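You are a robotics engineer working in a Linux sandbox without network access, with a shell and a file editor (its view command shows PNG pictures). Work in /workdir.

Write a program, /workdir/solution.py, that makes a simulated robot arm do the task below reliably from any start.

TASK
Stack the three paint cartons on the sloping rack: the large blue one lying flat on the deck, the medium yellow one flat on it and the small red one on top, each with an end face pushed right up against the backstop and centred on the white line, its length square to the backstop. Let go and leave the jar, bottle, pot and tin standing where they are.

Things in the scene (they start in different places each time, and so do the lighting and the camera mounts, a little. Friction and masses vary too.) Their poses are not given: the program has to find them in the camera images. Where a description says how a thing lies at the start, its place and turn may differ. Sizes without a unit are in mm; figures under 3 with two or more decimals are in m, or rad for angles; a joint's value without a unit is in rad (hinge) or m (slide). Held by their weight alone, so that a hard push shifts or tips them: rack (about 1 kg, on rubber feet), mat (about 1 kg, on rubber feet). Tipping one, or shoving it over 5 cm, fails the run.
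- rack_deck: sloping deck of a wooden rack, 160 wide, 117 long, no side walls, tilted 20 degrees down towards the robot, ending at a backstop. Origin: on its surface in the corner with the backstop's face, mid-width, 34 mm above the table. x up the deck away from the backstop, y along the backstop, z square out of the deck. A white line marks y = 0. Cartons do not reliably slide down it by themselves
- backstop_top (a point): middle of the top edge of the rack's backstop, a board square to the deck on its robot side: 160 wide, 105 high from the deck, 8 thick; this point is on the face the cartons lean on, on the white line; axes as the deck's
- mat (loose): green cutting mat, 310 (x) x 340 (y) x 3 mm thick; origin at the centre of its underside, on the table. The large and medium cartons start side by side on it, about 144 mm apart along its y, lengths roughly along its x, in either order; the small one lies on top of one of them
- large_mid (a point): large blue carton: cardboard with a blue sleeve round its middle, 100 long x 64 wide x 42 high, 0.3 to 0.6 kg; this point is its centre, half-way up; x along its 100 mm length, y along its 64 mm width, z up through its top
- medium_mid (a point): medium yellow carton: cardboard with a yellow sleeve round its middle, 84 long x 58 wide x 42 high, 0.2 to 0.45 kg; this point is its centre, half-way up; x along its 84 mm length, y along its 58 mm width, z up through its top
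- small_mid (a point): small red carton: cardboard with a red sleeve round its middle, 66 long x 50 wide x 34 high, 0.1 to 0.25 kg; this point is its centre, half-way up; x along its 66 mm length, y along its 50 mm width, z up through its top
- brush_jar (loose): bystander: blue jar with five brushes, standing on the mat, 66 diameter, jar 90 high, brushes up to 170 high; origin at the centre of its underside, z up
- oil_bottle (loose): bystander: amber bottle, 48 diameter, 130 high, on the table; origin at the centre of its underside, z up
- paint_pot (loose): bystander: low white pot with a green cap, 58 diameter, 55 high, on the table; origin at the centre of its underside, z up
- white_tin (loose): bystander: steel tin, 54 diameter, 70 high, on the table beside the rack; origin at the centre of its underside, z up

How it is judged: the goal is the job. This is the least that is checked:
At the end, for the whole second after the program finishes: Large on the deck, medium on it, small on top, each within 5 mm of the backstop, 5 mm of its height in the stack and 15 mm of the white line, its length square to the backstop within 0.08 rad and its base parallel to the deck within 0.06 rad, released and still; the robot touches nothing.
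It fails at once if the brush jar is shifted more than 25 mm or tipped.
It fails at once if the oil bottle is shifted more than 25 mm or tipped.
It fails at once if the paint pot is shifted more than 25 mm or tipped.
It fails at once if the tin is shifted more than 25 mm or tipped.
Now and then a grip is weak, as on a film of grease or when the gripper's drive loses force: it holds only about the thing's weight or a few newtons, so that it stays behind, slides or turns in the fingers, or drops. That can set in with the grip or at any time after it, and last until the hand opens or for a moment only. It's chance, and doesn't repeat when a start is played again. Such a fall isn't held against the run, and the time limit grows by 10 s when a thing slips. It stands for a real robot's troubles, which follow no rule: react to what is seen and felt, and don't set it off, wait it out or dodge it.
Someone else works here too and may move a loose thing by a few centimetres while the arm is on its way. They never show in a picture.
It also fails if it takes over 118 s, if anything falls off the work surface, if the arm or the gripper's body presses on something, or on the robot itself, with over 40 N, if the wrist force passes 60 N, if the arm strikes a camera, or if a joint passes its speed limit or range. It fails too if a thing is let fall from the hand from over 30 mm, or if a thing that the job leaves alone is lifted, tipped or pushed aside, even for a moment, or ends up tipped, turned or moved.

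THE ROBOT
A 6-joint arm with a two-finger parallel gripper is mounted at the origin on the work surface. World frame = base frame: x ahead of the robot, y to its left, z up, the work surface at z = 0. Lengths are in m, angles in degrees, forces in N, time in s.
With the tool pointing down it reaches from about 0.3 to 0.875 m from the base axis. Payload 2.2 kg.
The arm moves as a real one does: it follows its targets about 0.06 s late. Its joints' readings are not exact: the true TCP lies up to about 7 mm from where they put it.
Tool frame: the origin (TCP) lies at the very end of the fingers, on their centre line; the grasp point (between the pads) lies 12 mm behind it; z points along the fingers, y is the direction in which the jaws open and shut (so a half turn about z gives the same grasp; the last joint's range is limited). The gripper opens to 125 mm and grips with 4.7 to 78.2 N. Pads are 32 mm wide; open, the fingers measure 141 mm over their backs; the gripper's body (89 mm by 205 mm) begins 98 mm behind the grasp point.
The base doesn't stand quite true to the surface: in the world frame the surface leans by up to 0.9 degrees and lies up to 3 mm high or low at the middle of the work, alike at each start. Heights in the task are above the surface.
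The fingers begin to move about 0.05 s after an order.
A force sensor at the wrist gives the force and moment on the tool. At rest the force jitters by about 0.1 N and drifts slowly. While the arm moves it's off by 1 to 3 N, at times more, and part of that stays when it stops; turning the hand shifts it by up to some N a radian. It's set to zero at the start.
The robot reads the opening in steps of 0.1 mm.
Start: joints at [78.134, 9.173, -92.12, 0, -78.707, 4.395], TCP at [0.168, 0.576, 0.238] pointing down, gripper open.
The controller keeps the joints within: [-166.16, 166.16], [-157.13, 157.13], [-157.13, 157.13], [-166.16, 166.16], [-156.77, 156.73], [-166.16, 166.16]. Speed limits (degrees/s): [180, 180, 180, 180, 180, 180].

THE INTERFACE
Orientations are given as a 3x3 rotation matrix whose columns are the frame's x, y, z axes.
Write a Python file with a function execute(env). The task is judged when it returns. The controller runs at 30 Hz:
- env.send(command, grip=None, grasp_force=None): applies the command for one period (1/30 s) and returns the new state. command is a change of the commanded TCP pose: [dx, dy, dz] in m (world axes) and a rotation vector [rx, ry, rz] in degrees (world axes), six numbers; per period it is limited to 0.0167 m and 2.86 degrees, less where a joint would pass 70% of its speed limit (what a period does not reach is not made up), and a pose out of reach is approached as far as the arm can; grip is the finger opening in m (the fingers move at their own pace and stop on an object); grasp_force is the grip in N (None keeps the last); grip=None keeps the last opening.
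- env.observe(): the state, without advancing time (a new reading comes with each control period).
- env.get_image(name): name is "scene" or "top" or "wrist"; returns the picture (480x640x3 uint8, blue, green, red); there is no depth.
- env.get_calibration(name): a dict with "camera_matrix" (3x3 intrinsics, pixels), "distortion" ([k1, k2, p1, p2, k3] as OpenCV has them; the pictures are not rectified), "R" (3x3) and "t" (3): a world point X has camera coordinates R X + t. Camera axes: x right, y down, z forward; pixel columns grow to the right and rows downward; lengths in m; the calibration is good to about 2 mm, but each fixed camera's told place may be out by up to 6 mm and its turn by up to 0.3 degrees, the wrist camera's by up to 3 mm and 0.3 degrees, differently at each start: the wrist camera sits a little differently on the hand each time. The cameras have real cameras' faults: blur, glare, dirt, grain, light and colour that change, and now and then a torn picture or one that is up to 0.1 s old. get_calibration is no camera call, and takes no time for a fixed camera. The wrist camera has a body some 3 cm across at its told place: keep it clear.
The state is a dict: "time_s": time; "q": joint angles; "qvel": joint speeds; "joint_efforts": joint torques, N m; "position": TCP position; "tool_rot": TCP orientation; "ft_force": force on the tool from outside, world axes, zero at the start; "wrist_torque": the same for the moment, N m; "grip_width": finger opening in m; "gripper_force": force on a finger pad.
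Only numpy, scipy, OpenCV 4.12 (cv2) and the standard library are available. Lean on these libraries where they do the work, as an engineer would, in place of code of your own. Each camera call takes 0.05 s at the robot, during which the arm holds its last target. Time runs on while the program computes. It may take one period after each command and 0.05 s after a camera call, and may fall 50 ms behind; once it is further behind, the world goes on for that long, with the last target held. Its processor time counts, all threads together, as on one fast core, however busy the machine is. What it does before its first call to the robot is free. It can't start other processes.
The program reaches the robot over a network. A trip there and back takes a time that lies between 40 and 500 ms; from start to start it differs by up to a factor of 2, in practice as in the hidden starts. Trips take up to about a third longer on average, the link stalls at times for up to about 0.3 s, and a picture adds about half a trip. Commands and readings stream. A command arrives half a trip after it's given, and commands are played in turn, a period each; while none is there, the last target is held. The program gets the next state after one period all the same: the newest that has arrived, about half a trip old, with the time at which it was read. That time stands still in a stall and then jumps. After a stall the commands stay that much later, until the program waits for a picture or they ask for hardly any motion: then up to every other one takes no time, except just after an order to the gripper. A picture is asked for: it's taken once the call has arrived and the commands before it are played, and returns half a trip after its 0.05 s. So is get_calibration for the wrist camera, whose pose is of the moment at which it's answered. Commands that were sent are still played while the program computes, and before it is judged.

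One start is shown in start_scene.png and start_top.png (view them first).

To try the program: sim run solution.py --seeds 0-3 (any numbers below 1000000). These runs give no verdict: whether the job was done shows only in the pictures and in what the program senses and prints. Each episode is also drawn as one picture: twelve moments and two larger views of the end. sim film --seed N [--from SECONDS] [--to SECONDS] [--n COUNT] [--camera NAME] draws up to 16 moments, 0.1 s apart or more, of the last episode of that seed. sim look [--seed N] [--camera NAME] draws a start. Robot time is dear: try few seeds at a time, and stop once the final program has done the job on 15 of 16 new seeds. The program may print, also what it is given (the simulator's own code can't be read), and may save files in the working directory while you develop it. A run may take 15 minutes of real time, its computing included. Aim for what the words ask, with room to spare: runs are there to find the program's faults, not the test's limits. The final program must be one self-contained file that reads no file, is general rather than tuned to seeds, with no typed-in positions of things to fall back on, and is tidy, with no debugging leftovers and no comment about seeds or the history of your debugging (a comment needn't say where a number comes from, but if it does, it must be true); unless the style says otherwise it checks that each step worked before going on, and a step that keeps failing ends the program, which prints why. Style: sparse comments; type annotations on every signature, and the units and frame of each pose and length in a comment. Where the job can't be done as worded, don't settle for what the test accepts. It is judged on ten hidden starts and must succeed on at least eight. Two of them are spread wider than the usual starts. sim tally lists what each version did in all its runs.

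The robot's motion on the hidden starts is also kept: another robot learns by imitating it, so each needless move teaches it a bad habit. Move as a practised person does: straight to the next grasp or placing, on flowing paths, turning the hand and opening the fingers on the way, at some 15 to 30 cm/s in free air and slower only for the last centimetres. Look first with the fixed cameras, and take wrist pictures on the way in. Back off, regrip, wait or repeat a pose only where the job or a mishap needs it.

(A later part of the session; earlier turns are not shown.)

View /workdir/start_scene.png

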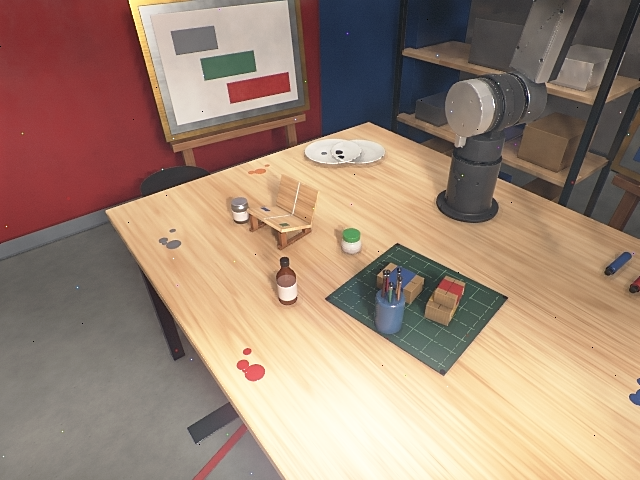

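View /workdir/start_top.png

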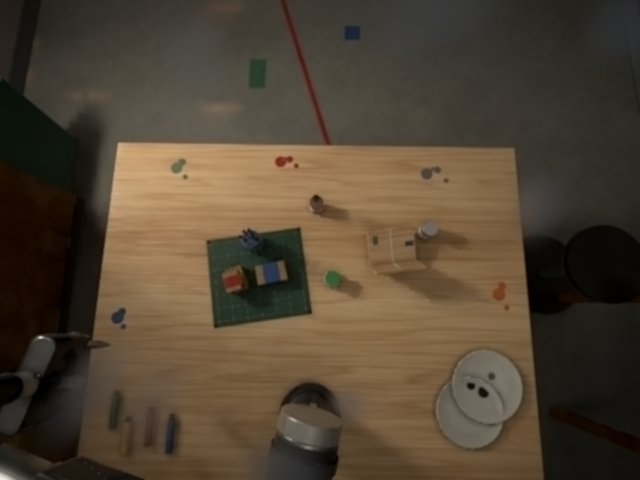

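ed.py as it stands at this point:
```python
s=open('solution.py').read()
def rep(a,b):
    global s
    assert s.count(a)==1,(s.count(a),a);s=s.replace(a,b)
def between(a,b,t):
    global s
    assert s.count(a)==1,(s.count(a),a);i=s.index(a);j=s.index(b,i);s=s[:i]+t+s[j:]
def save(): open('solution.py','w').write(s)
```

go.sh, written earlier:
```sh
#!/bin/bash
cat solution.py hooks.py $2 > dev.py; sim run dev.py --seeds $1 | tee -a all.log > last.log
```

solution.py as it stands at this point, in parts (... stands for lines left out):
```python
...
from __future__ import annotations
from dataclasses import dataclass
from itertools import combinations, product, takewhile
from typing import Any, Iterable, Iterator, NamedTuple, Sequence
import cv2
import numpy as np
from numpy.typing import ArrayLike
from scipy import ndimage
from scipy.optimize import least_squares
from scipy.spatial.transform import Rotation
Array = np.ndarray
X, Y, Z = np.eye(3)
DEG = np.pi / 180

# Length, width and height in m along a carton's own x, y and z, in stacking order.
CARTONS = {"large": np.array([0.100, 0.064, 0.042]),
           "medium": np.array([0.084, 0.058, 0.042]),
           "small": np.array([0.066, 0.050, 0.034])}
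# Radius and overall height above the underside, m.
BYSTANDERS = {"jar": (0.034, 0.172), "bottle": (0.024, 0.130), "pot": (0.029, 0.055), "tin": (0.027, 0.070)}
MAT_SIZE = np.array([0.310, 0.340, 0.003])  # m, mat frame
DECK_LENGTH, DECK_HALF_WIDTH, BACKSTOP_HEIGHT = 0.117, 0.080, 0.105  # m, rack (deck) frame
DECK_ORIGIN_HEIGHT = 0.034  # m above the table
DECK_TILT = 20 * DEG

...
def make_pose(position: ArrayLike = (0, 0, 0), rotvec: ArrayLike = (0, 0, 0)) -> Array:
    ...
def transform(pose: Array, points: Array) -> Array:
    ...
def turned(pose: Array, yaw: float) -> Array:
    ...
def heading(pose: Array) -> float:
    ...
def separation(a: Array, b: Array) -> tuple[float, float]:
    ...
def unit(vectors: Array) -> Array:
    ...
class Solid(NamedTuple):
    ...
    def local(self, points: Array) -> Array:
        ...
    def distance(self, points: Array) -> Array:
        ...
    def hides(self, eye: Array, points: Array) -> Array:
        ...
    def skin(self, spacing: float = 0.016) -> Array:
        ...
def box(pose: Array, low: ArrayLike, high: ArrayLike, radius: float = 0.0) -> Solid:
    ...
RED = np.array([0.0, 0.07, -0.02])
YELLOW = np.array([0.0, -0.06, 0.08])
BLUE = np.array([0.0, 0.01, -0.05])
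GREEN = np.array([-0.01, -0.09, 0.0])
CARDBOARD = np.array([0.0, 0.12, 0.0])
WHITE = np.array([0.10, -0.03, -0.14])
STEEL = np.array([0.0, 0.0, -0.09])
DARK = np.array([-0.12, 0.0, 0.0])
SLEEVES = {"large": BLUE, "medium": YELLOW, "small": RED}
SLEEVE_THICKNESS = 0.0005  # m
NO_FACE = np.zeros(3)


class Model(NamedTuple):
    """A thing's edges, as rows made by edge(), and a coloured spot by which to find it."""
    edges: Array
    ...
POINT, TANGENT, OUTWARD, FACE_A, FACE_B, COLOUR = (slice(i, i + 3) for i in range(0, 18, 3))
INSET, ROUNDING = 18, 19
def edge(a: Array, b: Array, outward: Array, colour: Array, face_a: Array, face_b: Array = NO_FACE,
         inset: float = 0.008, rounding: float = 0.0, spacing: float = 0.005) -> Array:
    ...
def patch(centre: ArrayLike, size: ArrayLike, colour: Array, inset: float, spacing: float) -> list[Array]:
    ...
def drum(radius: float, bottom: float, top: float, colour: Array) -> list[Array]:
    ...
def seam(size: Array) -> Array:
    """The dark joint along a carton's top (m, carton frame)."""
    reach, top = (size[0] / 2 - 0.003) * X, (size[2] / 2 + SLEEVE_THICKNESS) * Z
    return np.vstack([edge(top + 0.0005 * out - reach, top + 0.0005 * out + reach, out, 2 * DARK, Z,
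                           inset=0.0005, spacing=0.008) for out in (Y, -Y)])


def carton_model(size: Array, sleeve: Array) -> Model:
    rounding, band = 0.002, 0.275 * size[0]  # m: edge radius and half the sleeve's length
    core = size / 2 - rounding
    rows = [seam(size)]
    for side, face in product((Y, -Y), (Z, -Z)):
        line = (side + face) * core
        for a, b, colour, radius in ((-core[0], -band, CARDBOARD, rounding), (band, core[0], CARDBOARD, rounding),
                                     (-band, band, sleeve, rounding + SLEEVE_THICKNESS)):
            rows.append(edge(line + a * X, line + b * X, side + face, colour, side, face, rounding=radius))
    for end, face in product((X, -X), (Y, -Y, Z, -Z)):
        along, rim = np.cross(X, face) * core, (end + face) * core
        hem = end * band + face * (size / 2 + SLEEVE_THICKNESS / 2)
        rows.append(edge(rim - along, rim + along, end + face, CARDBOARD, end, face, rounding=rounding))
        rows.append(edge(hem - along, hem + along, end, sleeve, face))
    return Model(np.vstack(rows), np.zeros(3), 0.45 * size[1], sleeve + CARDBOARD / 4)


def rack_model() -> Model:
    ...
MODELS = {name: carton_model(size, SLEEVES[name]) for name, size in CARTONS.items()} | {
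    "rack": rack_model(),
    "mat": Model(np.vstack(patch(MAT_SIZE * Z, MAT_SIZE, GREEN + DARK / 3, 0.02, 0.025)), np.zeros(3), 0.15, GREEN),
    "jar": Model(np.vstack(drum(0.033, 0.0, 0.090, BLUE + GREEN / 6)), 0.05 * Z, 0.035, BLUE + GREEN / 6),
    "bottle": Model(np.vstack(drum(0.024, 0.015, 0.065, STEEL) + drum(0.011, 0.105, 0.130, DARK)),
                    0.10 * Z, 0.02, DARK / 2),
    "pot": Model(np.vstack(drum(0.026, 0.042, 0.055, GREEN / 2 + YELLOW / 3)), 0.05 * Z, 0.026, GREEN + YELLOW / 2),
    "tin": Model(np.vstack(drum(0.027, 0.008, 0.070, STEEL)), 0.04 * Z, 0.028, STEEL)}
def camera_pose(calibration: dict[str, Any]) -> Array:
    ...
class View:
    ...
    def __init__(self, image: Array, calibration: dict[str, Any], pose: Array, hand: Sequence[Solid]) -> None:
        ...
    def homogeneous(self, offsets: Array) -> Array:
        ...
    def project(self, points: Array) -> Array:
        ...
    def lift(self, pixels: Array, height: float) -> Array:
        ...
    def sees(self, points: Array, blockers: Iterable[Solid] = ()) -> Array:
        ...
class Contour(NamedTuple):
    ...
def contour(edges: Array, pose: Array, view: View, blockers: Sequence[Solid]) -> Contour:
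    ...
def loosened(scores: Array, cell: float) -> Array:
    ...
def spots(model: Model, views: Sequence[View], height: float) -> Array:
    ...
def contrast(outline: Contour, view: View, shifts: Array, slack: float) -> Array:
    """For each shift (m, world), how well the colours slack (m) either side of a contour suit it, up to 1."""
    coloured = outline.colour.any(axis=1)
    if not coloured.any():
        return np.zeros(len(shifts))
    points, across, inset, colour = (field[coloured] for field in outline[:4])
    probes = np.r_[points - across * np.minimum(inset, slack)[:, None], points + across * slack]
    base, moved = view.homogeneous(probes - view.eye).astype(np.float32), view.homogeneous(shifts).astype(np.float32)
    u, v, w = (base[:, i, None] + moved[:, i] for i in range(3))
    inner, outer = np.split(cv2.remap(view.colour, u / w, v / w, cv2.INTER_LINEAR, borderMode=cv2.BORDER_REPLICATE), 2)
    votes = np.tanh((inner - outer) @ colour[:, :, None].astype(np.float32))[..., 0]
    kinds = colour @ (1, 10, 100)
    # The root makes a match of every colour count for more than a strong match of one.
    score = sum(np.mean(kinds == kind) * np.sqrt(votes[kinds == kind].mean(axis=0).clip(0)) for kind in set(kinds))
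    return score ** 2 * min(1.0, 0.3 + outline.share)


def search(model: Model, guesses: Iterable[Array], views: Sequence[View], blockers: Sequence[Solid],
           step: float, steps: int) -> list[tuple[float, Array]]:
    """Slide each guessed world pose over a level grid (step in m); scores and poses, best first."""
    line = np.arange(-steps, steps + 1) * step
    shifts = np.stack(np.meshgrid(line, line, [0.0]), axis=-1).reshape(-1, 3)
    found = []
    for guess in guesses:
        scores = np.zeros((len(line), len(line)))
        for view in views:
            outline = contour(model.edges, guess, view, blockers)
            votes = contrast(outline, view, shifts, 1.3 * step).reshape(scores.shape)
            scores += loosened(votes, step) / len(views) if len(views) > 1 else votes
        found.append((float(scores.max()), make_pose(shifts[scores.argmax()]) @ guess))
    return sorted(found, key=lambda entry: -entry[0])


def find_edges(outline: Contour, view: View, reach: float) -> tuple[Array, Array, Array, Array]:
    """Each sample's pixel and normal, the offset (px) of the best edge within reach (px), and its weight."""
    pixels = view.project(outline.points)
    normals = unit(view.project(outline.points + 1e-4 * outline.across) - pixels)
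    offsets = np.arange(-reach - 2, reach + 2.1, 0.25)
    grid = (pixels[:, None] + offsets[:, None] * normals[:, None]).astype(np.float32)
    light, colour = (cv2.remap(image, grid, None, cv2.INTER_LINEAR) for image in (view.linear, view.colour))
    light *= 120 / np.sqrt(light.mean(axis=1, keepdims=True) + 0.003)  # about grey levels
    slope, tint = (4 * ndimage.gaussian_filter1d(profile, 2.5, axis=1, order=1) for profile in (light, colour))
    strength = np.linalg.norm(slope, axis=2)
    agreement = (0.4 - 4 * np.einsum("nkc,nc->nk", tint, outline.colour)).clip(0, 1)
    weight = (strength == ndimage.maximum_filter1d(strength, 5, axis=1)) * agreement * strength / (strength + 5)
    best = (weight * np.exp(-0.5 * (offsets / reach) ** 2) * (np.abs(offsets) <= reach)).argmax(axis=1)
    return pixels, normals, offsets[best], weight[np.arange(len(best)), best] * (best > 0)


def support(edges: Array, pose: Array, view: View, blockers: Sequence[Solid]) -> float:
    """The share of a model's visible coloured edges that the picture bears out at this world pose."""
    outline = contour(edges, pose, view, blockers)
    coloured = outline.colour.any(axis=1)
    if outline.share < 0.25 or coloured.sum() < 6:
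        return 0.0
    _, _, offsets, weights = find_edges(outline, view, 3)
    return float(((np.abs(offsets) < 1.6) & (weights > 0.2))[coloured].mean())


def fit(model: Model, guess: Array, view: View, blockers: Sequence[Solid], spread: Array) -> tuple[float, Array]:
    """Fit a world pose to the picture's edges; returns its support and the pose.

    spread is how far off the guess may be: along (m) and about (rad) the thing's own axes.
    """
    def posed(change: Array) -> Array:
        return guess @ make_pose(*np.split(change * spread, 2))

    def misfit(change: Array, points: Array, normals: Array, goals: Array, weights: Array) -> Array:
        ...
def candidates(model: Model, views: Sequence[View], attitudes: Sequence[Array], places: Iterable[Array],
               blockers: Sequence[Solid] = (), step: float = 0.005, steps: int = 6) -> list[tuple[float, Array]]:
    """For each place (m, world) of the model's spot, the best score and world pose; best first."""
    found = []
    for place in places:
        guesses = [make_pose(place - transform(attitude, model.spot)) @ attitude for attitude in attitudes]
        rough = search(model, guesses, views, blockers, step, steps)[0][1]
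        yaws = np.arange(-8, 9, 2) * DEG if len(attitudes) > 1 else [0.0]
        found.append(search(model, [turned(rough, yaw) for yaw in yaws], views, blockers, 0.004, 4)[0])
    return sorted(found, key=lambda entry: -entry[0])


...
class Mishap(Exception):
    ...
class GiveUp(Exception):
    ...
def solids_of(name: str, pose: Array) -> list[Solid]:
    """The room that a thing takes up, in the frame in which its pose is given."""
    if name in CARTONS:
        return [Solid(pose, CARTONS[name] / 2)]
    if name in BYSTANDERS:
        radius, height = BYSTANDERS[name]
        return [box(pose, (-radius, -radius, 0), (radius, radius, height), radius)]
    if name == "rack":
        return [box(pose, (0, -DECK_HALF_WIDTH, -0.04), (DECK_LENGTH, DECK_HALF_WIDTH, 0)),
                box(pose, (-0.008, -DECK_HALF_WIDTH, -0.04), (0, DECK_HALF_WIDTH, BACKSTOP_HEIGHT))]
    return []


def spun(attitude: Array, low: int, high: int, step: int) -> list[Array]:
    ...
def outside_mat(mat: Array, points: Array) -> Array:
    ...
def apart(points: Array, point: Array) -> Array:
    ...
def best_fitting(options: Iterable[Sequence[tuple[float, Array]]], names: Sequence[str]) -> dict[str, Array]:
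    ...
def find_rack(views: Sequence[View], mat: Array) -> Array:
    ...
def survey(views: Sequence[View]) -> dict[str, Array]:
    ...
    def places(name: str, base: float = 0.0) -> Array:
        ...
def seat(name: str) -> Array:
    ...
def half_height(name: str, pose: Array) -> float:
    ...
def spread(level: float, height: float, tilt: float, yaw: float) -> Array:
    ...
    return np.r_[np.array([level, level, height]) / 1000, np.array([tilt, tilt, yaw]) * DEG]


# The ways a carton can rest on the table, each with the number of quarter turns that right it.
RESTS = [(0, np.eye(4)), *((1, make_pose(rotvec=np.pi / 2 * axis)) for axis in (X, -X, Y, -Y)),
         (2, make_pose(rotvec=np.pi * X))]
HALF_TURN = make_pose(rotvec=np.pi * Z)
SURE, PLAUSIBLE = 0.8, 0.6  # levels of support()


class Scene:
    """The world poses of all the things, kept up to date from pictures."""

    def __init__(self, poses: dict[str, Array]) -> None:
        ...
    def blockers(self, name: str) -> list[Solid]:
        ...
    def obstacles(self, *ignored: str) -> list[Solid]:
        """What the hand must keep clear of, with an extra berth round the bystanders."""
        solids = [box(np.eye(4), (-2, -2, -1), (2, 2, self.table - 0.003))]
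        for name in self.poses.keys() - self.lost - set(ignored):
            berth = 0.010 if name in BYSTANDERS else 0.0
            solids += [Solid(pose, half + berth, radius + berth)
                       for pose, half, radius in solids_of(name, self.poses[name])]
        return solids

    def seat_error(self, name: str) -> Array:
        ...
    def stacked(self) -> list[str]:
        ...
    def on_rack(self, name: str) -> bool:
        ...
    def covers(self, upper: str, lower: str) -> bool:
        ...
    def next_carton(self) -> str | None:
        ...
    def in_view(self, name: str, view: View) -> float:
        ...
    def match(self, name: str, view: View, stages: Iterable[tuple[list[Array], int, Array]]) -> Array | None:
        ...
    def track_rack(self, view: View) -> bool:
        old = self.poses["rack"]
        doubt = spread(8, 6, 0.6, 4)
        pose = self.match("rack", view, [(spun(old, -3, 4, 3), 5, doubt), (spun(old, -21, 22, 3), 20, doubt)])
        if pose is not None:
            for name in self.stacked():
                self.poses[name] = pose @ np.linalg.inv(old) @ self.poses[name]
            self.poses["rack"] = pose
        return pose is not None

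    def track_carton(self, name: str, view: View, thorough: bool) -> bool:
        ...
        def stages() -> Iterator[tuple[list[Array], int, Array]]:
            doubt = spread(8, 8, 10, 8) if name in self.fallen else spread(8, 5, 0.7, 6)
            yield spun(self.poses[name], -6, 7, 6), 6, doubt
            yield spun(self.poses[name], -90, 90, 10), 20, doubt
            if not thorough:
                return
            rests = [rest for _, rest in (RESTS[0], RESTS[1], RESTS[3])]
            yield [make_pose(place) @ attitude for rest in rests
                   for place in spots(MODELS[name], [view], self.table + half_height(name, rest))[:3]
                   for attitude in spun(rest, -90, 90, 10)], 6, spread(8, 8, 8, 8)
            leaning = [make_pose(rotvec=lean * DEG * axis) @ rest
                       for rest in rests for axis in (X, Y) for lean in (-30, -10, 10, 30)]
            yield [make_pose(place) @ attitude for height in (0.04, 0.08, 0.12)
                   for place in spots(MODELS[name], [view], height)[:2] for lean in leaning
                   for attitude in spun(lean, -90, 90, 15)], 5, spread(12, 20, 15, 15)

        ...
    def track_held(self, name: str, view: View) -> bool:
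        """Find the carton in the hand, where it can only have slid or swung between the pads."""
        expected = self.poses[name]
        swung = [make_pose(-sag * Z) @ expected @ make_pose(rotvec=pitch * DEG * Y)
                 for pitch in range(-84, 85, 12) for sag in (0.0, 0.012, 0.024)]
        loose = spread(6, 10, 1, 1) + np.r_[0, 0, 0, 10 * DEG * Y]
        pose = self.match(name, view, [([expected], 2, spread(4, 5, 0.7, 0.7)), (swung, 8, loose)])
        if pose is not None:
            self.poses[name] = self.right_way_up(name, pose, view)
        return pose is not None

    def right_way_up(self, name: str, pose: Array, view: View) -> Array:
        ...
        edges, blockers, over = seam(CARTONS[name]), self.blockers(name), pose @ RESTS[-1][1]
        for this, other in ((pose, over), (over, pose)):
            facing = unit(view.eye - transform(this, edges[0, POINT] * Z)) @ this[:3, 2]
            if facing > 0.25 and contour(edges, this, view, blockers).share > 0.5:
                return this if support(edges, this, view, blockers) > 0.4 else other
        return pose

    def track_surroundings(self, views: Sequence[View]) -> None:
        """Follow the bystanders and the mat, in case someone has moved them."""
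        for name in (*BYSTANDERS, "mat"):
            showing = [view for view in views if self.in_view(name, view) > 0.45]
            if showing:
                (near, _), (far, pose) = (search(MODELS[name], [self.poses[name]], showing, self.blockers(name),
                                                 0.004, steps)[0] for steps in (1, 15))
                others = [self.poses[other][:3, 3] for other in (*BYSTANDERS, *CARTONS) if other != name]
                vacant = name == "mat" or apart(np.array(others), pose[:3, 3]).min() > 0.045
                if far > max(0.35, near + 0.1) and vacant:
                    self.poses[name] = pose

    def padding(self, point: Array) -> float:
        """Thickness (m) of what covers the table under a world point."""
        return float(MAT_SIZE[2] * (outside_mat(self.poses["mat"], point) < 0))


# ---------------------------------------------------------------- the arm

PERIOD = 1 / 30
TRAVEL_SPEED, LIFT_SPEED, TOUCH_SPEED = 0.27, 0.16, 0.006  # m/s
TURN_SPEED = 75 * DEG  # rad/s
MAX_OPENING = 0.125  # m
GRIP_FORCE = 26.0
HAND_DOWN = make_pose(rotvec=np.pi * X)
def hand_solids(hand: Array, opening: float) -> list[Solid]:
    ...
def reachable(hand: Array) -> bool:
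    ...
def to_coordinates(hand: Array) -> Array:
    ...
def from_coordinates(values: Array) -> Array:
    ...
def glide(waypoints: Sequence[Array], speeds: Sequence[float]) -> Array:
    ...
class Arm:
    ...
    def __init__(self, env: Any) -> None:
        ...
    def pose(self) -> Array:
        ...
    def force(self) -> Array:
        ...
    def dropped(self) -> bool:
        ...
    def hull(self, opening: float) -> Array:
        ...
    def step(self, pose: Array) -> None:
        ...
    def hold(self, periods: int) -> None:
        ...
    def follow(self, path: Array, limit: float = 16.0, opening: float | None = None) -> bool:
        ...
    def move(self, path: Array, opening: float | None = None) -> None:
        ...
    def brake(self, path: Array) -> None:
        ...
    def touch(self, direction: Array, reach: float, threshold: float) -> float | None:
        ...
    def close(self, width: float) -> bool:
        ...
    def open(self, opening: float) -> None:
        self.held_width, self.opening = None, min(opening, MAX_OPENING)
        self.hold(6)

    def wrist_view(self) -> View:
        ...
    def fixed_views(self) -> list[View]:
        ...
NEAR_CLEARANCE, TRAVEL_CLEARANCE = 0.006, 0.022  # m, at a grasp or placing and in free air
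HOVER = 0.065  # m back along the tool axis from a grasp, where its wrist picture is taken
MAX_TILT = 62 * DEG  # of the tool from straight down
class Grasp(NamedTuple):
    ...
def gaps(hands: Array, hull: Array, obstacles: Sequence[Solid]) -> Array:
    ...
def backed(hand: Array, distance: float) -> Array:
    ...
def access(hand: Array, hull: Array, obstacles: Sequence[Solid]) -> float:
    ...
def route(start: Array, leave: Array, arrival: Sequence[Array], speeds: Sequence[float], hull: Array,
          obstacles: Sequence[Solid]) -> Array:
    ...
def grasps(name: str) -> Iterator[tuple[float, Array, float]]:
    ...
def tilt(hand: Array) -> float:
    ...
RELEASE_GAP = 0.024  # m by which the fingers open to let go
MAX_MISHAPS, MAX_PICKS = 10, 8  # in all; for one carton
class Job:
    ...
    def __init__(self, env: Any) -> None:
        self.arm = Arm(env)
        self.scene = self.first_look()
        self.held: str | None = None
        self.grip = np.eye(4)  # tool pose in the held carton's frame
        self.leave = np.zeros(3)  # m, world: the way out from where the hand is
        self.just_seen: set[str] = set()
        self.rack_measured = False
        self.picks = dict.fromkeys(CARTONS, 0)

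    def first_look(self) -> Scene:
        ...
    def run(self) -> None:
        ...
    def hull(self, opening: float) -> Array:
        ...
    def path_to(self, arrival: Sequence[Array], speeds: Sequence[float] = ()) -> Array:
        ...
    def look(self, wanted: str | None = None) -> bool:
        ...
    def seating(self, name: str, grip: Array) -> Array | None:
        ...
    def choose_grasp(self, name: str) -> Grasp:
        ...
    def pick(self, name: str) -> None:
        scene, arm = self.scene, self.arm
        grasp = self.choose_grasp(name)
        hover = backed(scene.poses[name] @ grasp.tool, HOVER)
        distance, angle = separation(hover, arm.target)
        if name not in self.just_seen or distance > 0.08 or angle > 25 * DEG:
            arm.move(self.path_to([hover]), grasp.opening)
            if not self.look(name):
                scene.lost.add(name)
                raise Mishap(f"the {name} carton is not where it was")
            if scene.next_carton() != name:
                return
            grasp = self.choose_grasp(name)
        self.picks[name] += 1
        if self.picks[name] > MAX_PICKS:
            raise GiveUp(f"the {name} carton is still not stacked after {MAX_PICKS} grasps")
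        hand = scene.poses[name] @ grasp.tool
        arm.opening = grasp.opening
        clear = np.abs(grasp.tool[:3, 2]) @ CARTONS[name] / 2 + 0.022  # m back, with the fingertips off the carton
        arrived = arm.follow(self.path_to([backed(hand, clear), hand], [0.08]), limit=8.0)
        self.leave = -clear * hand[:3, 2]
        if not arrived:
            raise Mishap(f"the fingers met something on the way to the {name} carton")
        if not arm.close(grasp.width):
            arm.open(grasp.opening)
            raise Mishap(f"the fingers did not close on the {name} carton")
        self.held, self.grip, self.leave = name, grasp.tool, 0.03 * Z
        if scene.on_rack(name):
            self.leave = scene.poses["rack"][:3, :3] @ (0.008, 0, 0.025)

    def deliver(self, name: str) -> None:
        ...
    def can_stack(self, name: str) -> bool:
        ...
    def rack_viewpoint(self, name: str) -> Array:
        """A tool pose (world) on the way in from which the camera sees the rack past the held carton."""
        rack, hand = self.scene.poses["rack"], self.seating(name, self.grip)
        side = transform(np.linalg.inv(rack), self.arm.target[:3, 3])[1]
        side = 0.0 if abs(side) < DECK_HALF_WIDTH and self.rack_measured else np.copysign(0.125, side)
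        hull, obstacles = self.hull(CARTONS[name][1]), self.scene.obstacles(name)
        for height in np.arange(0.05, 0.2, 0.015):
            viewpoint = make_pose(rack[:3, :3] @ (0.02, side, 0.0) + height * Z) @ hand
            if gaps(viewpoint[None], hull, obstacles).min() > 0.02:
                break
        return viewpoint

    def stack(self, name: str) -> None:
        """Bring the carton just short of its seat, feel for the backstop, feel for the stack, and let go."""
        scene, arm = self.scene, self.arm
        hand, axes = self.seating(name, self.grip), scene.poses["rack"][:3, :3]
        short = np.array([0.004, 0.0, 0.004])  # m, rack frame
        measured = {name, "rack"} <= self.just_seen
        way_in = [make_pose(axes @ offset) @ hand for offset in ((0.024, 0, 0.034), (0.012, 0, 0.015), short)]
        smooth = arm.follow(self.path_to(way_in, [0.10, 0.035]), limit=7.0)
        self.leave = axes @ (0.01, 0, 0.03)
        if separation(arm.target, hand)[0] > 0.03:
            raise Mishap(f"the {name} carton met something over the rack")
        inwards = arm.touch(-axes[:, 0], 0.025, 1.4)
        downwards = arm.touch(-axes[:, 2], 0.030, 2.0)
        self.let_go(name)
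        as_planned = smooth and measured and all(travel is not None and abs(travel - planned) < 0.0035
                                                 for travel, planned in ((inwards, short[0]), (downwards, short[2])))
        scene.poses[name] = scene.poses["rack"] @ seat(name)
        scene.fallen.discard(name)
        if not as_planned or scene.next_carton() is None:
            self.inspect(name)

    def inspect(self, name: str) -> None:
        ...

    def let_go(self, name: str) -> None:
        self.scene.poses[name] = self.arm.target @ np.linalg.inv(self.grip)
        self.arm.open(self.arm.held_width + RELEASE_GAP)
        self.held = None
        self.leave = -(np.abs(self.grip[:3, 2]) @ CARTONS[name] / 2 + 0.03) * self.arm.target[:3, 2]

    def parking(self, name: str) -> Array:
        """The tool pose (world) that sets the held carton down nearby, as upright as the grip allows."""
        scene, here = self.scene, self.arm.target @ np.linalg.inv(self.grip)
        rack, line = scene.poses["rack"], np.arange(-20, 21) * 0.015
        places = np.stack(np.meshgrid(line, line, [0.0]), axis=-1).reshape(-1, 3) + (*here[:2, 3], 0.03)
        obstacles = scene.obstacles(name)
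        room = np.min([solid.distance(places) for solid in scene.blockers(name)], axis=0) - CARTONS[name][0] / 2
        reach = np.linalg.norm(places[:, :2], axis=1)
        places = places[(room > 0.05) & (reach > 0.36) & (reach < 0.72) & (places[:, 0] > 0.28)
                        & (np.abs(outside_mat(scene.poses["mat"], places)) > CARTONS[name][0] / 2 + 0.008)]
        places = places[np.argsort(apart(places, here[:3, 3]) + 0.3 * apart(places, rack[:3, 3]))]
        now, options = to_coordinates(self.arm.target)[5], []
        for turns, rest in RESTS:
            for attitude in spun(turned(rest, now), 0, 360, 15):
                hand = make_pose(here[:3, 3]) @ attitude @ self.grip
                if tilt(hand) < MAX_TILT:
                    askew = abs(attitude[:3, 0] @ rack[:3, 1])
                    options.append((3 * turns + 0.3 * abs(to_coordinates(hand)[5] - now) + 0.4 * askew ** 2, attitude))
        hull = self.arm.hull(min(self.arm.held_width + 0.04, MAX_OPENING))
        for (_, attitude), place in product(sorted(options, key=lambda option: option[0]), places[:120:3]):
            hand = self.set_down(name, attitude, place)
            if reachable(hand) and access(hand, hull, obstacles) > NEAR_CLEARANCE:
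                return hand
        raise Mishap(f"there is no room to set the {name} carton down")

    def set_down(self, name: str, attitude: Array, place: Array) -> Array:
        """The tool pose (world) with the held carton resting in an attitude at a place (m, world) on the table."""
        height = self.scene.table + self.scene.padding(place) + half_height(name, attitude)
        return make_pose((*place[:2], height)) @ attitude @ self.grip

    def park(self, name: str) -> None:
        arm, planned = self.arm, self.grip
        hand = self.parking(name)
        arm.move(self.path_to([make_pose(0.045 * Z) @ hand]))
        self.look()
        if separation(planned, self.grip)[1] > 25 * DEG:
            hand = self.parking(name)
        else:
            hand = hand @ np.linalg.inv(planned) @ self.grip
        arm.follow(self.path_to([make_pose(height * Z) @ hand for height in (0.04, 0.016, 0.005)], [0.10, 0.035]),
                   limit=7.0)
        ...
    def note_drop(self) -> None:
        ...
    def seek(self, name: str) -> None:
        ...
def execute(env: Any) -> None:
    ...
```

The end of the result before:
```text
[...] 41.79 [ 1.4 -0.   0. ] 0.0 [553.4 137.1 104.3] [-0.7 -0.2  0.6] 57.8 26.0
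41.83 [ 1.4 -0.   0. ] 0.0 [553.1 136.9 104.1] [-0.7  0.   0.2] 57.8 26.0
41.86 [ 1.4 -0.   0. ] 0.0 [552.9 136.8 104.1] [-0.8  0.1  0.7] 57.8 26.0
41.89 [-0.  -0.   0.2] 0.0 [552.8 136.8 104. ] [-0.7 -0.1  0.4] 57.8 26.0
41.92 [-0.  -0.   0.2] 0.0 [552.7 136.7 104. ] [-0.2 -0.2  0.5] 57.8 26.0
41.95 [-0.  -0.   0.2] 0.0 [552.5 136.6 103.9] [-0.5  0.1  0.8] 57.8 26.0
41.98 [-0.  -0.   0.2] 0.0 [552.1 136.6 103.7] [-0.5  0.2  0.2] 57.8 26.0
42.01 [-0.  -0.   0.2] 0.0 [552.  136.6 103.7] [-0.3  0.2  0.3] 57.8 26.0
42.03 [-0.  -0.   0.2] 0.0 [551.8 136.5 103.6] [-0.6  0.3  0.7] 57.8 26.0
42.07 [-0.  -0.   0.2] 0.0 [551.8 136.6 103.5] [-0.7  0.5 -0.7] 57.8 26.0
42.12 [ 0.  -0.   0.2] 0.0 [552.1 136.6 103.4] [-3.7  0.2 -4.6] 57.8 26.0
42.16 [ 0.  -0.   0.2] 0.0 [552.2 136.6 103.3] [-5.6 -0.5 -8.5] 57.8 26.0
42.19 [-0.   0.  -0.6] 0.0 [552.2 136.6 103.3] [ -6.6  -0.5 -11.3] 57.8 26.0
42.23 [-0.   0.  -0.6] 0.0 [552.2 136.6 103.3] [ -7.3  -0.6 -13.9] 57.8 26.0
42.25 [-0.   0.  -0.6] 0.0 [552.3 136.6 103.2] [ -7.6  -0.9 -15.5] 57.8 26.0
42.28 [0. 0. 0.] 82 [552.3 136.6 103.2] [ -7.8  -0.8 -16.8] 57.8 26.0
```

```bash
cd /workdir; python3 - <<'E'
from ed import *
rep("SLEEVE_THICKNESS = 0.0005","SLEEVE_THICKNESS = 0.0003")
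rep("0.275 * size[0]","0.273 * size[0]")
rep("light *= 120 /","light *= 150 /")
between("# Radius and overall height","MAT_SIZE","""# Cylinders (radius, top) in m above the underside that enclose each bystander.
BYSTANDERS = {"jar": ((0.033, 0.090), (0.029, 0.173)), "bottle": ((0.024, 0.100), (0.013, 0.130)),
              "pot": ((0.029, 0.055),), "tin": ((0.027, 0.070),)}
""")
between("        radius, height = BYSTANDERS[name]",'    if name == "rack"',"""        return [box(pose, (-radius, -radius, 0), (radius, radius, top), radius) for radius, top in BYSTANDERS[name]]
""")
# support
between("def support(","def fit(",'''def support(edges: Array, pose: Array, view: View, blockers: Sequence[Solid]) -> float:
    """The share of the visible coloured edges that the picture bears out at a world pose; less if they are few."""
    outline = contour(edges, pose, view, blockers)
    coloured = outline.colour.any(axis=1)
    if outline.share < 0.25 or coloured.sum() < 6:
        return 0.0
    _, _, offsets, weights = find_edges(outline, view, 3)
    hits = coloured & (np.abs(offsets) < 1.8) & (weights > 0.16)
    telling = hits & (outline.colour != CARDBOARD).any(axis=1)
    return float(hits.sum() / coloured.sum() * min(1.0, 0.5 + telling.sum() / 30))


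''')
rep("""    coloured = outline.colour.any(axis=1)
    if not coloured.any():""","""    coloured = outline.colour.any(axis=1) & (outline.colour != SEAM).any(axis=1)
    if not coloured.any():""")
rep("out, 2 * DARK, Z,","out, SEAM, Z,")
rep("SLEEVES = {","SEAM = 2 * DARK\nSLEEVES = {")
between("        rough = search(","    return sorted(found","""        rough = search(model, guesses, views, blockers, step, steps)
        yaws = np.arange(-7.5, 8, 2.5) * DEG if len(attitudes) > 1 else [0.0]
        finer = [turned(pose, yaw) for score, pose in rough[:3] if score >= 0.8 * rough[0][0] for yaw in yaws]
        found.append(search(model, finer, views, blockers, 0.004, 4)[0] if rough[0][0] > 0.08 else rough[0])
""")
rep("SURE, PLAUSIBLE = 0.8, 0.6","SURE, PLAUSIBLE = 0.72, 0.58")
rep("spread(8, 6, 0.6, 4)","spread(8, 6, 0.15, 4)")
rep("spread(8, 5, 0.7, 6)","spread(8, 4, 0.2, 6)")
rep("spread(4, 5, 0.7, 0.7)","spread(4, 5, 0.3, 0.5) + np.r_[0, 0, 0, 0.5 * DEG * Y]")
between("        loose = spread(6, 10","        if pose is not None:\n            self.poses[name] = self.right","""        swing = np.r_[0, 0, 0, DEG * Y]
        pose = self.match(name, view, [([expected], 2, spread(4, 5, 0.2, 0.4) + 0.4 * swing),
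                                       (swung, 8, spread(6, 10, 0.5, 0.5) + 10 * swing)])
""")
between("    def track_surroundings","    def padding",'''    def track_surroundings(self, views: Sequence[View]) -> None:
        """Follow the bystanders and the mat; a long way only on clear evidence that someone has moved them."""
        for name in (*BYSTANDERS, "mat"):
            showing = [view for view in views if self.in_view(name, view) > 0.4]
            if showing:
                (near, nudged), (far, moved) = (search(MODELS[name], [self.poses[name]], showing, self.blockers(name),
                                                       0.004, steps)[0] for steps in (3, 15))
                others = [self.poses[other][:3, 3] for other in (*BYSTANDERS, *CARTONS) if other != name]
                vacant = name == "mat" or apart(np.array(others), moved[:3, 3]).min() > 0.05
                same_ground = self.padding(moved[:3, 3]) == self.padding(nudged[:3, 3]) or name == "jar"
                if far > max(0.33, 1.8 * near) and vacant and same_ground:
                    self.poses[name] = moved
                elif near > 0.3:
                    self.poses[name] = nudged

''')
rep("""        self.hold(6)
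""","""        for _ in range(45):
            self.step(self.target)
            if self.state["grip_width"] > self.opening - 0.018:
                return
        raise GiveUp("the fingers do not open")
""")
rep("side = 0.0 if abs(side) < DECK_HALF_WIDTH and self.rack_measured","side = 0.0 if self.from_rack and self.rack_measured")
rep("""        if scene.on_rack(name):
            self.leave""","""        self.from_rack = scene.on_rack(name)
        if self.from_rack:
            self.leave""")
rep("        self.rack_measured = False\n","        self.from_rack = self.rack_measured = False\n")
rep("np.array([0.004, 0.0, 0.004])","np.array([0.006, 0.0, 0.007])")
rep("((0.024, 0, 0.034), (0.012, 0, 0.015), short)","((0.024, 0, 0.034), (0.013, 0, 0.016), short)")
rep("""        inwards = arm.touch(-axes[:, 0], 0.025, 1.4)
""","""        hanging = arm.force
        for _ in range(3):
            inwards = arm.touch(-axes[:, 0], 0.025, 1.8)
            if (arm.force - hanging) @ axes[:, 2] < 2.5:
                break
            smooth = False  # what it felt was the underside dragging
            arm.follow(glide([arm.target, make_pose(axes @ (0.003, 0, 0.006)) @ arm.target], [0.035]), limit=np.inf)
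            arm.hold(6)
""")
rep("abs(travel - planned) < 0.0035","abs(travel - planned) < 0.005")
between("    def parking(","    def set_down",'''    def parking(self, name: str) -> Array:
        """The tool pose (world) that sets the held carton down nearby, as upright as the grip allows."""
        scene, here = self.scene, (self.arm.target @ np.linalg.inv(self.grip))[:3, 3]
        rack, half = scene.poses["rack"], CARTONS[name] / 2
        obstacles = scene.obstacles(name)
        reserved = [Solid(pose, size + 0.02, radius + 0.02) for pose, size, radius in scene.blockers(name)]
        reserved.append(box(rack, (-0.1, -0.18, -0.1), (0.16, 0.18, 0.1)))
        reserved += [Solid(scene.poses[other], np.array([0.028, CARTONS[other][1] / 2 + 0.04, 0.1]))
                     for other in CARTONS if other != name]  # room for the fingers
        line = np.arange(-30, 31) * 0.01
        places = np.stack(np.meshgrid(line, line, [0.0]), axis=-1).reshape(-1, 3) + (*here[:2], 0.03)
        reach = np.linalg.norm(places[:, :2], axis=1)
        places = places[(reach > 0.35) & (reach < 0.72) & (places[:, 0] > 0.28)]
        places = places[np.argsort(apart(places, here) + 0.3 * apart(places, rack[:3, 3]))]

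        now, options = to_coordinates(self.arm.target)[5], []
        for turns, rest in RESTS:
            for attitude in spun(turned(rest, now), 0, 360, 15):
                hand = make_pose(here) @ attitude @ self.grip
                if tilt(hand) < MAX_TILT:
                    askew = abs(attitude[:3, 0] @ rack[:3, 1])
                    options.append((3 * turns + 0.3 * abs(to_coordinates(hand)[5] - now) + 0.4 * askew ** 2, attitude))
        hull = self.arm.hull(min(self.arm.held_width + 0.04, MAX_OPENING))
        for _, attitude in sorted(options, key=lambda option: option[0]):
            footprint = places[:, None] + np.unique((Solid(attitude, half).skin(0.05) * (1, 1, 0)).round(4), axis=0)
            off_mat = outside_mat(scene.poses["mat"], footprint)
            level = (off_mat.min(axis=1) > 0.008) | (off_mat.max(axis=1) < 0.0)
            free = np.all([solid.distance(footprint).min(axis=1) > 0 for solid in reserved], axis=0)
            for place in places[level & free][:400:4]:
                hand = self.set_down(name, attitude, place)
                regrasp = make_pose((*place[:2], hand[2, 3]), heading(attitude) * Z) @ HAND_DOWN
                if reachable(hand) and all(access(pose, hull, obstacles) > 0.008 for pose in (hand, regrasp)):
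                    return hand
        raise Mishap(f"there is no room to set the {name} carton down")

''')
rep("(2, 2, self.table - 0.003)","(2, 2, self.table - 0.005)")
save()
E
rm d/r*.pkl; ./go.sh 0-3; cat last.log
```

```text
seed 0: ran (90.99 s, 5.56 s of it while the program computed)
  peaks (forces smoothed over 0.04 s; joint_speed as a share of its limit): {'wrist_N': 17.27, 'joint_speed': 0.68}
  printed:
    KEY 74237
      1.9 survey {'mat': (516, 205, 24), 'small': (471, 265, 2), 'large': (486, 280, 32), 'medium': (626, 139, 10), 'jar': (606, 270, 0), 'rack': (427, -186, -16), 'pot': (355, 5, 0), 'bottle': (710, 40, 0), 'tin': (476, -343, 0)}
      4.0 look small
           small q 0.80 max 0.80 n1 [4.1 5.5 0.7][-0.   0.  -3.9]
           medium q 0.76 max 0.76 n1 [2.1 3.6 3.3][-0.  -0.  -1.1]
           large q 0.96 max 0.96 n1 [-0.2  4.6  2. ][ 0.  -0.   5.9]
           cpu 0.10
      6.2 close True [ 0. -0. -4.] pitch 0 open 90 [  34.5   11.5 -109.9    0.   -58.6   35.8]
      7.2 look None
           small q 0.94 max 0.94 n1 [ 0.6 -0.4  1.4][0.  0.3 0.2]
           medium q 0.59 0.59 0.22 0.64 max 0.64 n4 [-0.6 -0.8  1.2][-0.  -0.   0.5]
           large q 0.75 max 0.75 n1 [-1.4 -0.4 -0.9][ 0.   0.  -0.2]
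           cpu 0.18
      9.9 touch 4.5
     11.6 look large
           large q 0.97 max 0.97 n1 [ 1.9 -0.7  0.6][ 0.  -0.1  0. ]
           cpu 0.03
     13.7 close True [ 0. -0. -8.] pitch 0 open 104 [  34.8   16.9 -108.6    0.1  -54.5   -3.4]
     15.8 look rack
           large q 0.92 max 0.92 n1 [-0.4 -0.6  0.8][ 0.   0.8 -0. ]
           rack q 1.00 max 1.00 n1 [ 4.3  3.4 -4.8][-0.   0.  -0.1]
           medium q 0.86 max 0.86 n1 [-3.7 -0.6 -2.9][ 0.  -0.   0.2]
           cpu 0.08
     19.4 touch 5.5
     20.1 touch 1.8
     21.3 look large
           rack q 1.00 max 1.00 n1 [-0.9  2.4 -0. ][0.  0.  0.2]
           large q 0.80 max 0.80 n1 [-1.1 -2.6  3. ][-0.  -0.   0.4]
           cpu 0.07 SEAT large [ 0.7 -2.8  2.9  0.4  0. ]
     23.7 look medium
           medium q 0.98 max 0.98 n1 [6.7 1.3 5.3][ 0.1 -0.  -0.5]
           cpu 0.05
     26.1 close True [-0.  0. -8.] pitch 0 open 124 [ 16.8  26.5 -95.1   0.1 -58.4  97.7]
     27.4 look None
           medium q 0.89 max 0.89 n1 [-0.1 -1.4 -3.8][ 0.1 -0.1 -0.2]
           cpu 0.03
     31.1 touch 9.9
     33.5 look medium
           medium q 0.80 max 0.80 n1 [-1.4 -1.5 -0.4][-0.   0.  -0.1]
           small q 0.80 max 0.80 n1 [-1.7  0.9  1.2][0.  0.  0.1]
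           cpu 0.06
     35.8 close True [ 0. -0. -8.] pitch 0 open 98 [  12.9    5.7 -121.9   -0.1  -52.6    4. ]
     37.1 look rack
           medium q 0.92 max 0.92 n1 [-0.7 -0.6 -0.8][0.  0.3 0. ]
           rack q 1.00 max 1.00 n1 [ 1.6 -3.2 -0.9][-0.   0.  -0.2]
           large q 0.72 0.72 0.52 0.66 max 0.72 n4 [0.3 2.3 2.5][-0.   0.1  0.1]
           cpu 0.24 SEAT large [ 1.3 -0.5  5.4  0.5  0.1]
     41.0 touch 6.3
     41.4 touch -0.5
     42.6 look medium
           rack q 1.00 max 1.00 n1 [-1.3  3.6  0.7][0.1 0.  0.2]
           medium q 0.69 0.30 0.49 0.55 max 0.69 n4 [-0.4 -2.7 -2.6][ 2.   0.1 -0. ]
           cpu 0.19 SEAT medium [-0.5 -2.7 -2.6 -0.   2. ]
     45.2 look small
           small q 0.91 max 0.91 n1 [1.1 0.3 0.5][ 0.  0. -0.]
           cpu 0.03
     47.4 close True [ 0. -0. -4.] pitch 0 open 90 [  24.1   11.7 -114.5    0.1  -53.8   25.4]
     49.0 look rack
           small q 0.96 max 0.96 n1 [ 0.8 -1.  -3.7][-0.   0.4  0. ]
           rack q 1.00 max 1.00 n1 [ 1.5 -3.8 -5.2][ 0.   0.  -0.2]
           medium q 0.77 max 0.77 n1 [-1.   2.5 10.3][-2.1 -0.1  0.5]
           cpu 0.08 SEAT medium [ 1.4 -0.6  7.7  0.4  0. ]
     50.6 look None
           small q 0.94 max 0.94 n1 [ 0.1 -0.   0.3][0.  0.4 0.1]
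           cpu 0.03
     54.0 touch 8.3
     56.1 look medium
           rack q 1.00 max 1.00 n1 [-1.9  4.2  3.8][0.1 0.  0.2]
           medium q 0.73 max 0.73 n1 [-1.5  2.5 -0. ][ 2.   0.1 -0.2]
           small q 0.85 max 0.85 n1 [-5.   3.  -0.6][-0.  -0.  -0.4]
           cpu 0.09 SEAT medium [ 0.9 -2.3  3.9 -0.1  1.9]
     58.2 look small
           small q 0.81 max 0.81 n1 [ 5.5 -2.6  2.3][0.  0.  0.6]
           cpu 0.04
     60.2 close True [ 0. -0. -4.] pitch 0 open 90 [   4.2   16.7 -109.     0.1  -54.3   20. ]
    At 61.1 s the carton slipped out of the fingers.
     61.8 look small
           small q 0.66 0.66 0.55 0.59 max 0.81 n24 [-0.6  3.8  5.3][13.6 89.6 13.8]
           cpu 2.02
     65.0 look small
           small q 0.58 0.59 0.46 0.54 max 0.59 n4 [16.7 -7.6 -3.8][13.5 -2.3 -3.4]
           cpu 0.19
     69.7 close False [-0.9 -0.   0.5] pitch 60 open 68 [   7.6   -2.2 -140.2  -28.8  -13.4   67. ]
    At 69.7 s the fingers did not close on the small carton.
     70.6 look small
           small q 0.50 0.62 0.55 0.33 max 0.62 n4 [-3.9  1.6 -4.7][20.8  7.5 -2.8]
           cpu 0.17
     74.8 close False [-1.  0.  0.] pitch 90 open 78 [  -3.9    9.5 -117.6   16.6  -41.7   36. ]
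    At 74.8 s the fingers did not close on the small carton.
     75.6 look small
           small q 0.58 0.90 0.90 0.90 max 0.90 n4 [-12.8  14.7  -4.3][-24.1 -13.3   2.3]
           cpu 0.18
     78.3 close True [-1.  0.  0.] pitch 90 open 68 [  -6.5   18.8 -106.4   19.9  -57.3    7.4]
     79.1 look None
           small q 0.26 0.23 0.15 0.48 max 0.65 n7 [-18.7   1.6 -28.8][  0.2 -14.1  -0.1]
           cpu 0.17
     88.8 touch None
    The small carton came down without being felt.
    At 89.3 s there is no room to grasp the small carton.
    At 89.3 s there is no room to grasp the small carton.
    At 89.3 s there is no room to grasp the small carton.
    At 89.3 s there is no room to grasp the small carton.
    At 89.3 s there is no room to grasp the small carton.
    At 89.3 s there is no room to grasp the small carton.
    At 89.3 s there is no room to grasp the small carton.
    Stopped: too many steps failed, the last because there is no room to grasp the small carton.
seed 1: ran (47.25 s, 2.01 s of it while the program computed)
  peaks (forces smoothed over 0.04 s; joint_speed as a share of its limit): {'wrist_N': 17.95, 'joint_speed': 0.37}
  printed:
    KEY 29150
      1.8 survey {'mat': (482, -236, -27), 'small': (504, -174, -55), 'large': (518, -165, -15), 'medium': (475, -308, 0), 'jar': (595, -274, 0), 'rack': (538, 126, 11), 'pot': (325, -19, 0), 'bottle': (735, 35, 0), 'tin': (650, 1, 0)}
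      5.3 look small
           small q 0.89 max 0.89 n1 [2.8 6.8 0.1][0.  0.  0.9]
           medium q 0.76 max 0.76 n1 [-1.2 11.2 -4.7][-0.   0.  16.8]
           large q 0.96 max 0.96 n1 [-6.6  1.5 -0.2][ 0.  -0.  -0.1]
           cpu 0.10
      7.5 close True [ 0. -0. -4.] pitch 0 open 90 [ -13.4    9.9 -111.8    0.   -58.3   40.6]
      8.7 look None
           small q 0.89 max 0.89 n1 [0.2 2.4 0.2][0.  0.4 0. ]
           large q 0.94 max 0.94 n1 [-2.4  0.8 -2.2][-0.  -0.  -0.2]
           cpu 0.06
     11.2 touch 4.3
     12.6 look large
           large q 0.93 max 0.93 n1 [-0.4 -0.7  1.7][0.  0.1 0.1]
           medium q 0.90 max 0.90 n1 [-2.5  0.3  2.3][-0.   0.   0.2]
           cpu 0.07
     14.7 close True [ 0. -0. -8.] pitch 0 open 104 [ -13.    13.7 -112.7    0.   -53.6    2.2]
     16.3 look rack
           large q 0.78 max 0.78 n1 [-1.6  1.9  0.1][-0.   0.1  0. ]
           rack q 1.00 max 1.00 n1 [-7.1  7.2 -0.2][ 1.  -0.   1.2]
           cpu 0.07
     20.1 touch 6.6
     21.5 touch 6.3
     24.5 look medium
           medium q 0.91 max 0.91 n1 [-1.1  1.7  2.1][0.  0.  0.2]
           small q 0.90 max 0.90 n1 [-3.4  1.2  0.5][ 0.  -0.1  0.4]
           cpu 0.07
     26.7 close True [ 0. -0. -8.] pitch 0 open 98 [ -27.4   16.2 -109.7   -0.1  -54.1  -44.5]
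     28.7 look rack
           medium q 0.91 max 0.91 n1 [-1.2  2.  -0. ][ 0.  -0.7  0.1]
           rack q 1.00 max 1.00 n1 [-0.3  1.  -1.6][ 0.  -0.   0.1]
           large q 0.91 max 0.91 n1 [ 0.  -0.8  4.6][-0.   0.   0.3]
           cpu 0.10 SEAT large [ 1.4 -0.7  4.4  0.3  0. ]
     32.5 touch 5.8
     33.1 touch 1.4
     34.3 look medium
           rack q 1.00 max 1.00 n1 [ 0.3 -1.  -0.2][-0.1 -0.  -0. ]
           medium q 0.92 max 0.92 n1 [-1.5  1.8 -0.9][ 0.  -0.   0.6]
           cpu 0.06 SEAT medium [-1.4  2.1 -0.5  0.6  0. ]
     36.4 look small
           small q 0.98 max 0.98 n1 [ 2.7 -0.4 -1.5][ 0.   0.  -0.2]
           cpu 0.03
     38.4 close True [ 0. -0. -4.] pitch 0 open 90 [  -8.3   -0.3 -128.2   -0.1  -52.     0.6]
     40.0 look rack
           small q 0.93 max 0.93 n1 [-1.9  1.9 -0.1][ 0.  -0.4  0.1]
           rack q 0.95 max 0.95 n1 [-0.6  1.   0. ][ 0.  -0.   0.2]
           medium q 0.82 max 0.82 n1 [ 1.3 -1.9  6. ][ 0.   0.1 -0.2]
           cpu 0.08 SEAT medium [ 1.5 -0.1  4.9  0.4  0.1]
     43.6 touch 5.3
     44.1 touch 0.4
     45.3 look small
           rack q 1.00 max 1.00 n1 [ 0.3 -1.1 -0.6][-0.   0.  -0.1]
           small q 0.86 max 0.86 n1 [-2.1  2.2  5.5][-0.   0.  -0.3]
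           cpu 0.06 SEAT small [ 0.4  2.6  5.7 -0.3  0. ]
    The three cartons are stacked.
seed 2: ran (50.22 s, 2.08 s of it while the program computed)
  peaks (forces smoothed over 0.04 s; joint_speed as a share of its limit): {'wrist_N': 13.35, 'joint_speed': 0.33}
  printed:
    KEY 48923
      2.1 survey {'mat': (590, 194, -20), 'small': (605, 260, -25), 'large': (560, 155, -15), 'medium': (610, 265, -7), 'jar': (705, 190, 0), 'rack': (403, -301, -13), 'pot': (374, 9, 0), 'bottle': (740, -4, 0), 'tin': (469, -469, 0)}
      4.7 look large
           small q 0.80 max 0.80 n1 [-5.4 -1.   3.2][ 0.   0.  -2.7]
           large q 0.78 max 0.78 n1 [-6.3 -4.  -0.5][ 0.1  0.  -1.6]
           cpu 0.06
      7.0 close True [ 0. -0. -8.] pitch 0 open 104 [  19.8   18.5 -106.8    0.1  -54.8   36.3]
      9.0 look rack
           large q 0.90 max 0.90 n1 [-1.2 -0.2  0.7][ 0.   0.2 -0. ]
           rack q 1.00 max 1.00 n1 [-0.9 -6.1 -5.9][-0.   0.  -0.3]
           cpu 0.06
     12.5 touch 4.9
     13.1 touch 1.2
     14.3 look large
           rack q 1.00 max 1.00 n1 [ 0.1  2.2 -0.3][0. 0. 0.]
           large q 0.92 max 0.92 n1 [-1.  -2.3  2.4][0.  0.1 0.3]
           MOVED tin [-8. 12.  0.][0. 0. 0.]
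           cpu 0.06 SEAT large [ 0.4 -2.4  2.4  0.3  0.1]
     17.6 look small
           small q 0.84 max 0.84 n1 [-0.3  0.7 -1.1][0.  0.  0.1]
           cpu 0.04
     19.8 close True [ 0. -0. -4.] pitch 0 open 90 [ 27.5  24.8 -92.9   0.1 -62.3  55. ]
     20.9 look None
           small q 1.00 max 1.00 n1 [ 0.6 -0.8 -1.1][0.  0.4 0.1]
           medium q 0.85 max 0.85 n1 [-8.6 -5.3  1.4][0.  0.  5.9]
           cpu 0.05
     23.8 touch 6.1
     25.3 look medium
           medium q 0.88 max 0.88 n1 [ 1.5 -0.2 -2.3][-0. -0. -1.]
           small q 0.94 max 0.94 n1 [ 0.2 -0.6  0. ][ 0.   0.1 -0.4]
           cpu 0.06
     27.6 close True [ 0. -0. -8.] pitch 0 open 98 [ 27.3  28.5 -93.5   0.  -58.1  29.9]
     30.2 look rack
           medium q 0.95 max 0.95 n1 [-0.1 -0.4  4.2][-0.   0.2 -0.1]
           rack q 0.94 max 0.94 n1 [ 0.2 -2.4  0.1][-0.   0.   0.1]
           large q 0.84 max 0.84 n1 [0.5 1.9 1.4][ 0.   0.1 -0.2]
           cpu 0.08 SEAT large [ 0.9 -0.5  3.7  0.1  0.2]
     33.8 touch 5.2
     34.3 touch 1.7
     35.6 look medium
           rack q 1.00 max 1.00 n1 [-0.   2.2 -0.3][0.1 0.  0. ]
           medium q 0.90 max 0.90 n1 [-0.5 -2.8 -0. ][-0.  -0.   0.3]
           cpu 0.06 SEAT medium [ 0.1 -2.8 -0.1  0.3  0. ]
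     38.6 look small
           small q 0.96 max 0.96 n1 [-0.7  2.  -0.1][-0.  0.  0.]
           cpu 0.03
     40.8 close True [ 0. -0. -4.] pitch 0 open 90 [  20.9   21.9 -102.     0.1  -56.2   48.7]
     42.9 look rack
           small q 0.96 max 0.96 n1 [ 1.2 -0.8 -0.3][-0.   0.3 -0.2]
           rack q 1.00 max 1.00 n1 [-0.5 -2.1 -2.4][-0.  0. -0.]
           medium q 0.92 max 0.92 n1 [-0.   0.8  1.3][ 0.1 -0.  -0. ]
           cpu 0.08 SEAT medium [ 0.4 -2.   1.3  0.3  0.1]
     46.4 touch 4.1
     46.9 touch 1.6
     48.2 look small
           rack q 1.00 max 1.00 n1 [1.5 1.8 3. ][ 0.  -0.   0.1]
           small q 0.94 max 0.94 n1 [-1.4 -1.6  6.3][2.  0.1 0.7]
           cpu 0.06 SEAT small [ 1.2 -1.9  6.3  0.7  2. ]
    The three cartons are stacked.
seed 3: ran (54.72 s, 2.42 s of it while the program computed)
  peaks (forces smoothed over 0.04 s; joint_speed as a share of its limit): {'wrist_N': 15.42, 'joint_speed': 0.56}
  printed:
    KEY 76177
      2.0 survey {'mat': (660, -160, 6), 'small': (644, -94, 18), 'large': (660, -244, 65), 'medium': (644, -89, 0), 'jar': (770, -139, 0), 'rack': (518, 283, -3), 'pot': (376, 40, 0), 'bottle': (720, 115, 0), 'tin': (560, 136, 0)}
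      6.0 look large
           small q 0.82 max 0.82 n1 [-4.8 10.8  4. ][-0.   0.   3.7]
           large q 0.90 max 0.90 n1 [0.  8.2 1.9][-0.   0.  12.6]
           medium q 0.95 max 0.95 n1 [-6.3  4.   3.5][0.  0.  4.4]
           cpu 0.08
      8.2 close True [ 0. -0. -8.] pitch 0 open 104 [-15.9  33.7 -85.3   0.  -60.9 -93.6]
     10.6 look rack
           large q 0.93 max 0.93 n1 [ 0.2  0.1 -2.1][-0.   0.5  0. ]
           rack q 0.98 max 0.98 n1 [-6.8  3.9 -3.2][1. 0. 1.]
           cpu 0.06
     13.1 touch -0.2
     15.3 touch 5.6
     16.0 touch 3.1
     17.3 look large
           rack q 1.00 max 1.00 n1 [ 1.2 -1.8  0.9][-0.1 -0.  -0.3]
           large q 0.87 max 0.87 n1 [-0.6  4.1  3.3][2.  0.2 1. ]
           cpu 0.06 SEAT large [0.4 4.2 3.3 1.  2.1]
     19.8 look small
           small q 0.78 max 0.78 n1 [2.4 0.5 1.9][ 0.  -0.   0.1]
           cpu 0.05
     21.7 close True [ 0. -0. -4.] pitch 0 open 90 [ -3.4  23.8 -93.8  -0.  -62.4 -24.6]
     22.8 look None
           small q 0.94 max 0.94 n1 [-0.9 -0.3 -3.8][-0.   0.3 -0.1]
           medium q 0.91 max 0.91 n1 [ 2.2 -2.2 -2.5][-0.   0.1 -0.9]
           cpu 0.06
     26.1 touch 8.7
     27.7 look medium
           medium q 0.93 max 0.93 n1 [-0.7  2.9  0.4][ 0. -0. -0.]
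           small q 0.89 max 0.89 n1 [-1.1  0.8  2.3][-0.   0.  -0.2]
           cpu 0.06
     29.8 close True [ 0. -0. -8.] pitch 0 open 98 [ -3.5  26.9 -95.2  -0.  -58.   -7. ]
    At 30.7 s the carton slipped out of the fingers.
     31.4 look medium
           medium q 0.95 max 0.95 n1 [-1.4  2.9 -0.5][ 0.6 -0.2 -0.2]
           small q 0.82 max 0.82 n1 [-0.6 -0.1  0. ][ 0. -0.  0.]
           cpu 0.06
     32.6 look medium
           medium q 0.95 max 0.95 n1 [0.3 1.7 2.5][ 1.9 -0.5 -0.2]
           small q 0.90 max 0.90 n1 [ 1.3 -0.2  2. ][ 0.   0.  -0.3]
           cpu 0.06
     34.8 close True [ 0. -0. -8.] pitch 0 open 98 [ -4.7  26.4 -95.3   3.1 -58.1  -9.3]
     36.6 look rack
           medium q 0.80 max 0.80 n1 [-0.2  0.8  1.2][-0.   0.5 -0.1]
           rack q 1.00 max 1.00 n1 [0.3 2.2 1.9][-0.  0. -0.]
           large q 0.85 max 0.85 n1 [-0.2 -3.6  2.3][-0.1  0.1 -0.2]
           small q 0.85 max 0.85 n1 [-0.1 -0.4 -2.6][0.  0.  0.5]
           cpu 0.11 SEAT large [1.1 0.5 5.5 0.8 2. ]
     40.1 touch 4.4
     40.8 touch 2.7
     43.1 look small
           small q 0.86 max 0.86 n1 [-0.4  0.5 -1.6][-0.   0.  -0.8]
           cpu 0.04
     45.1 close True [ 0. -0. -4.] pitch 0 open 90 [   8.6   23.3 -100.6    0.   -56.3  -11.9]
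     46.9 look rack
           small q 0.94 max 0.94 n1 [ 0.6 -0.1  1.1][-0.   0.3 -0. ]
           rack q 0.98 max 0.98 n1 [-0.5  0.7 -0.2][-0.  -0.   0.1]
           medium q 0.86 max 0.86 n1 [-0.6 -0.9  3.6][2.  0.2 0.4]
           cpu 0.09 SEAT medium [ 0.6 -0.9  3.6  0.4  2. ]
     50.4 touch 4.9
     51.5 touch 5.2
     52.7 look small
           rack q 1.00 max 1.00 n1 [ 0.6 -2.6 -0.8][-0.   0.   0.2]
           small q 0.88 max 0.88 n1 [-0.7  3.3  4.9][-0.   0.  -0.4]
           cpu 0.06 SEAT small [ 0.9  3.3  4.9 -0.4  0. ]
    The three cartons are stacked.
seed 0 drawn, picture: /workdir/pics/film_55_0.png
seed 1 drawn, picture: /workdir/pics/film_55_1.png
seed 2 drawn, picture: /workdir/pics/film_55_2.png
seed 3 drawn, picture: /workdir/pics/film_55_3.png
4 run
```

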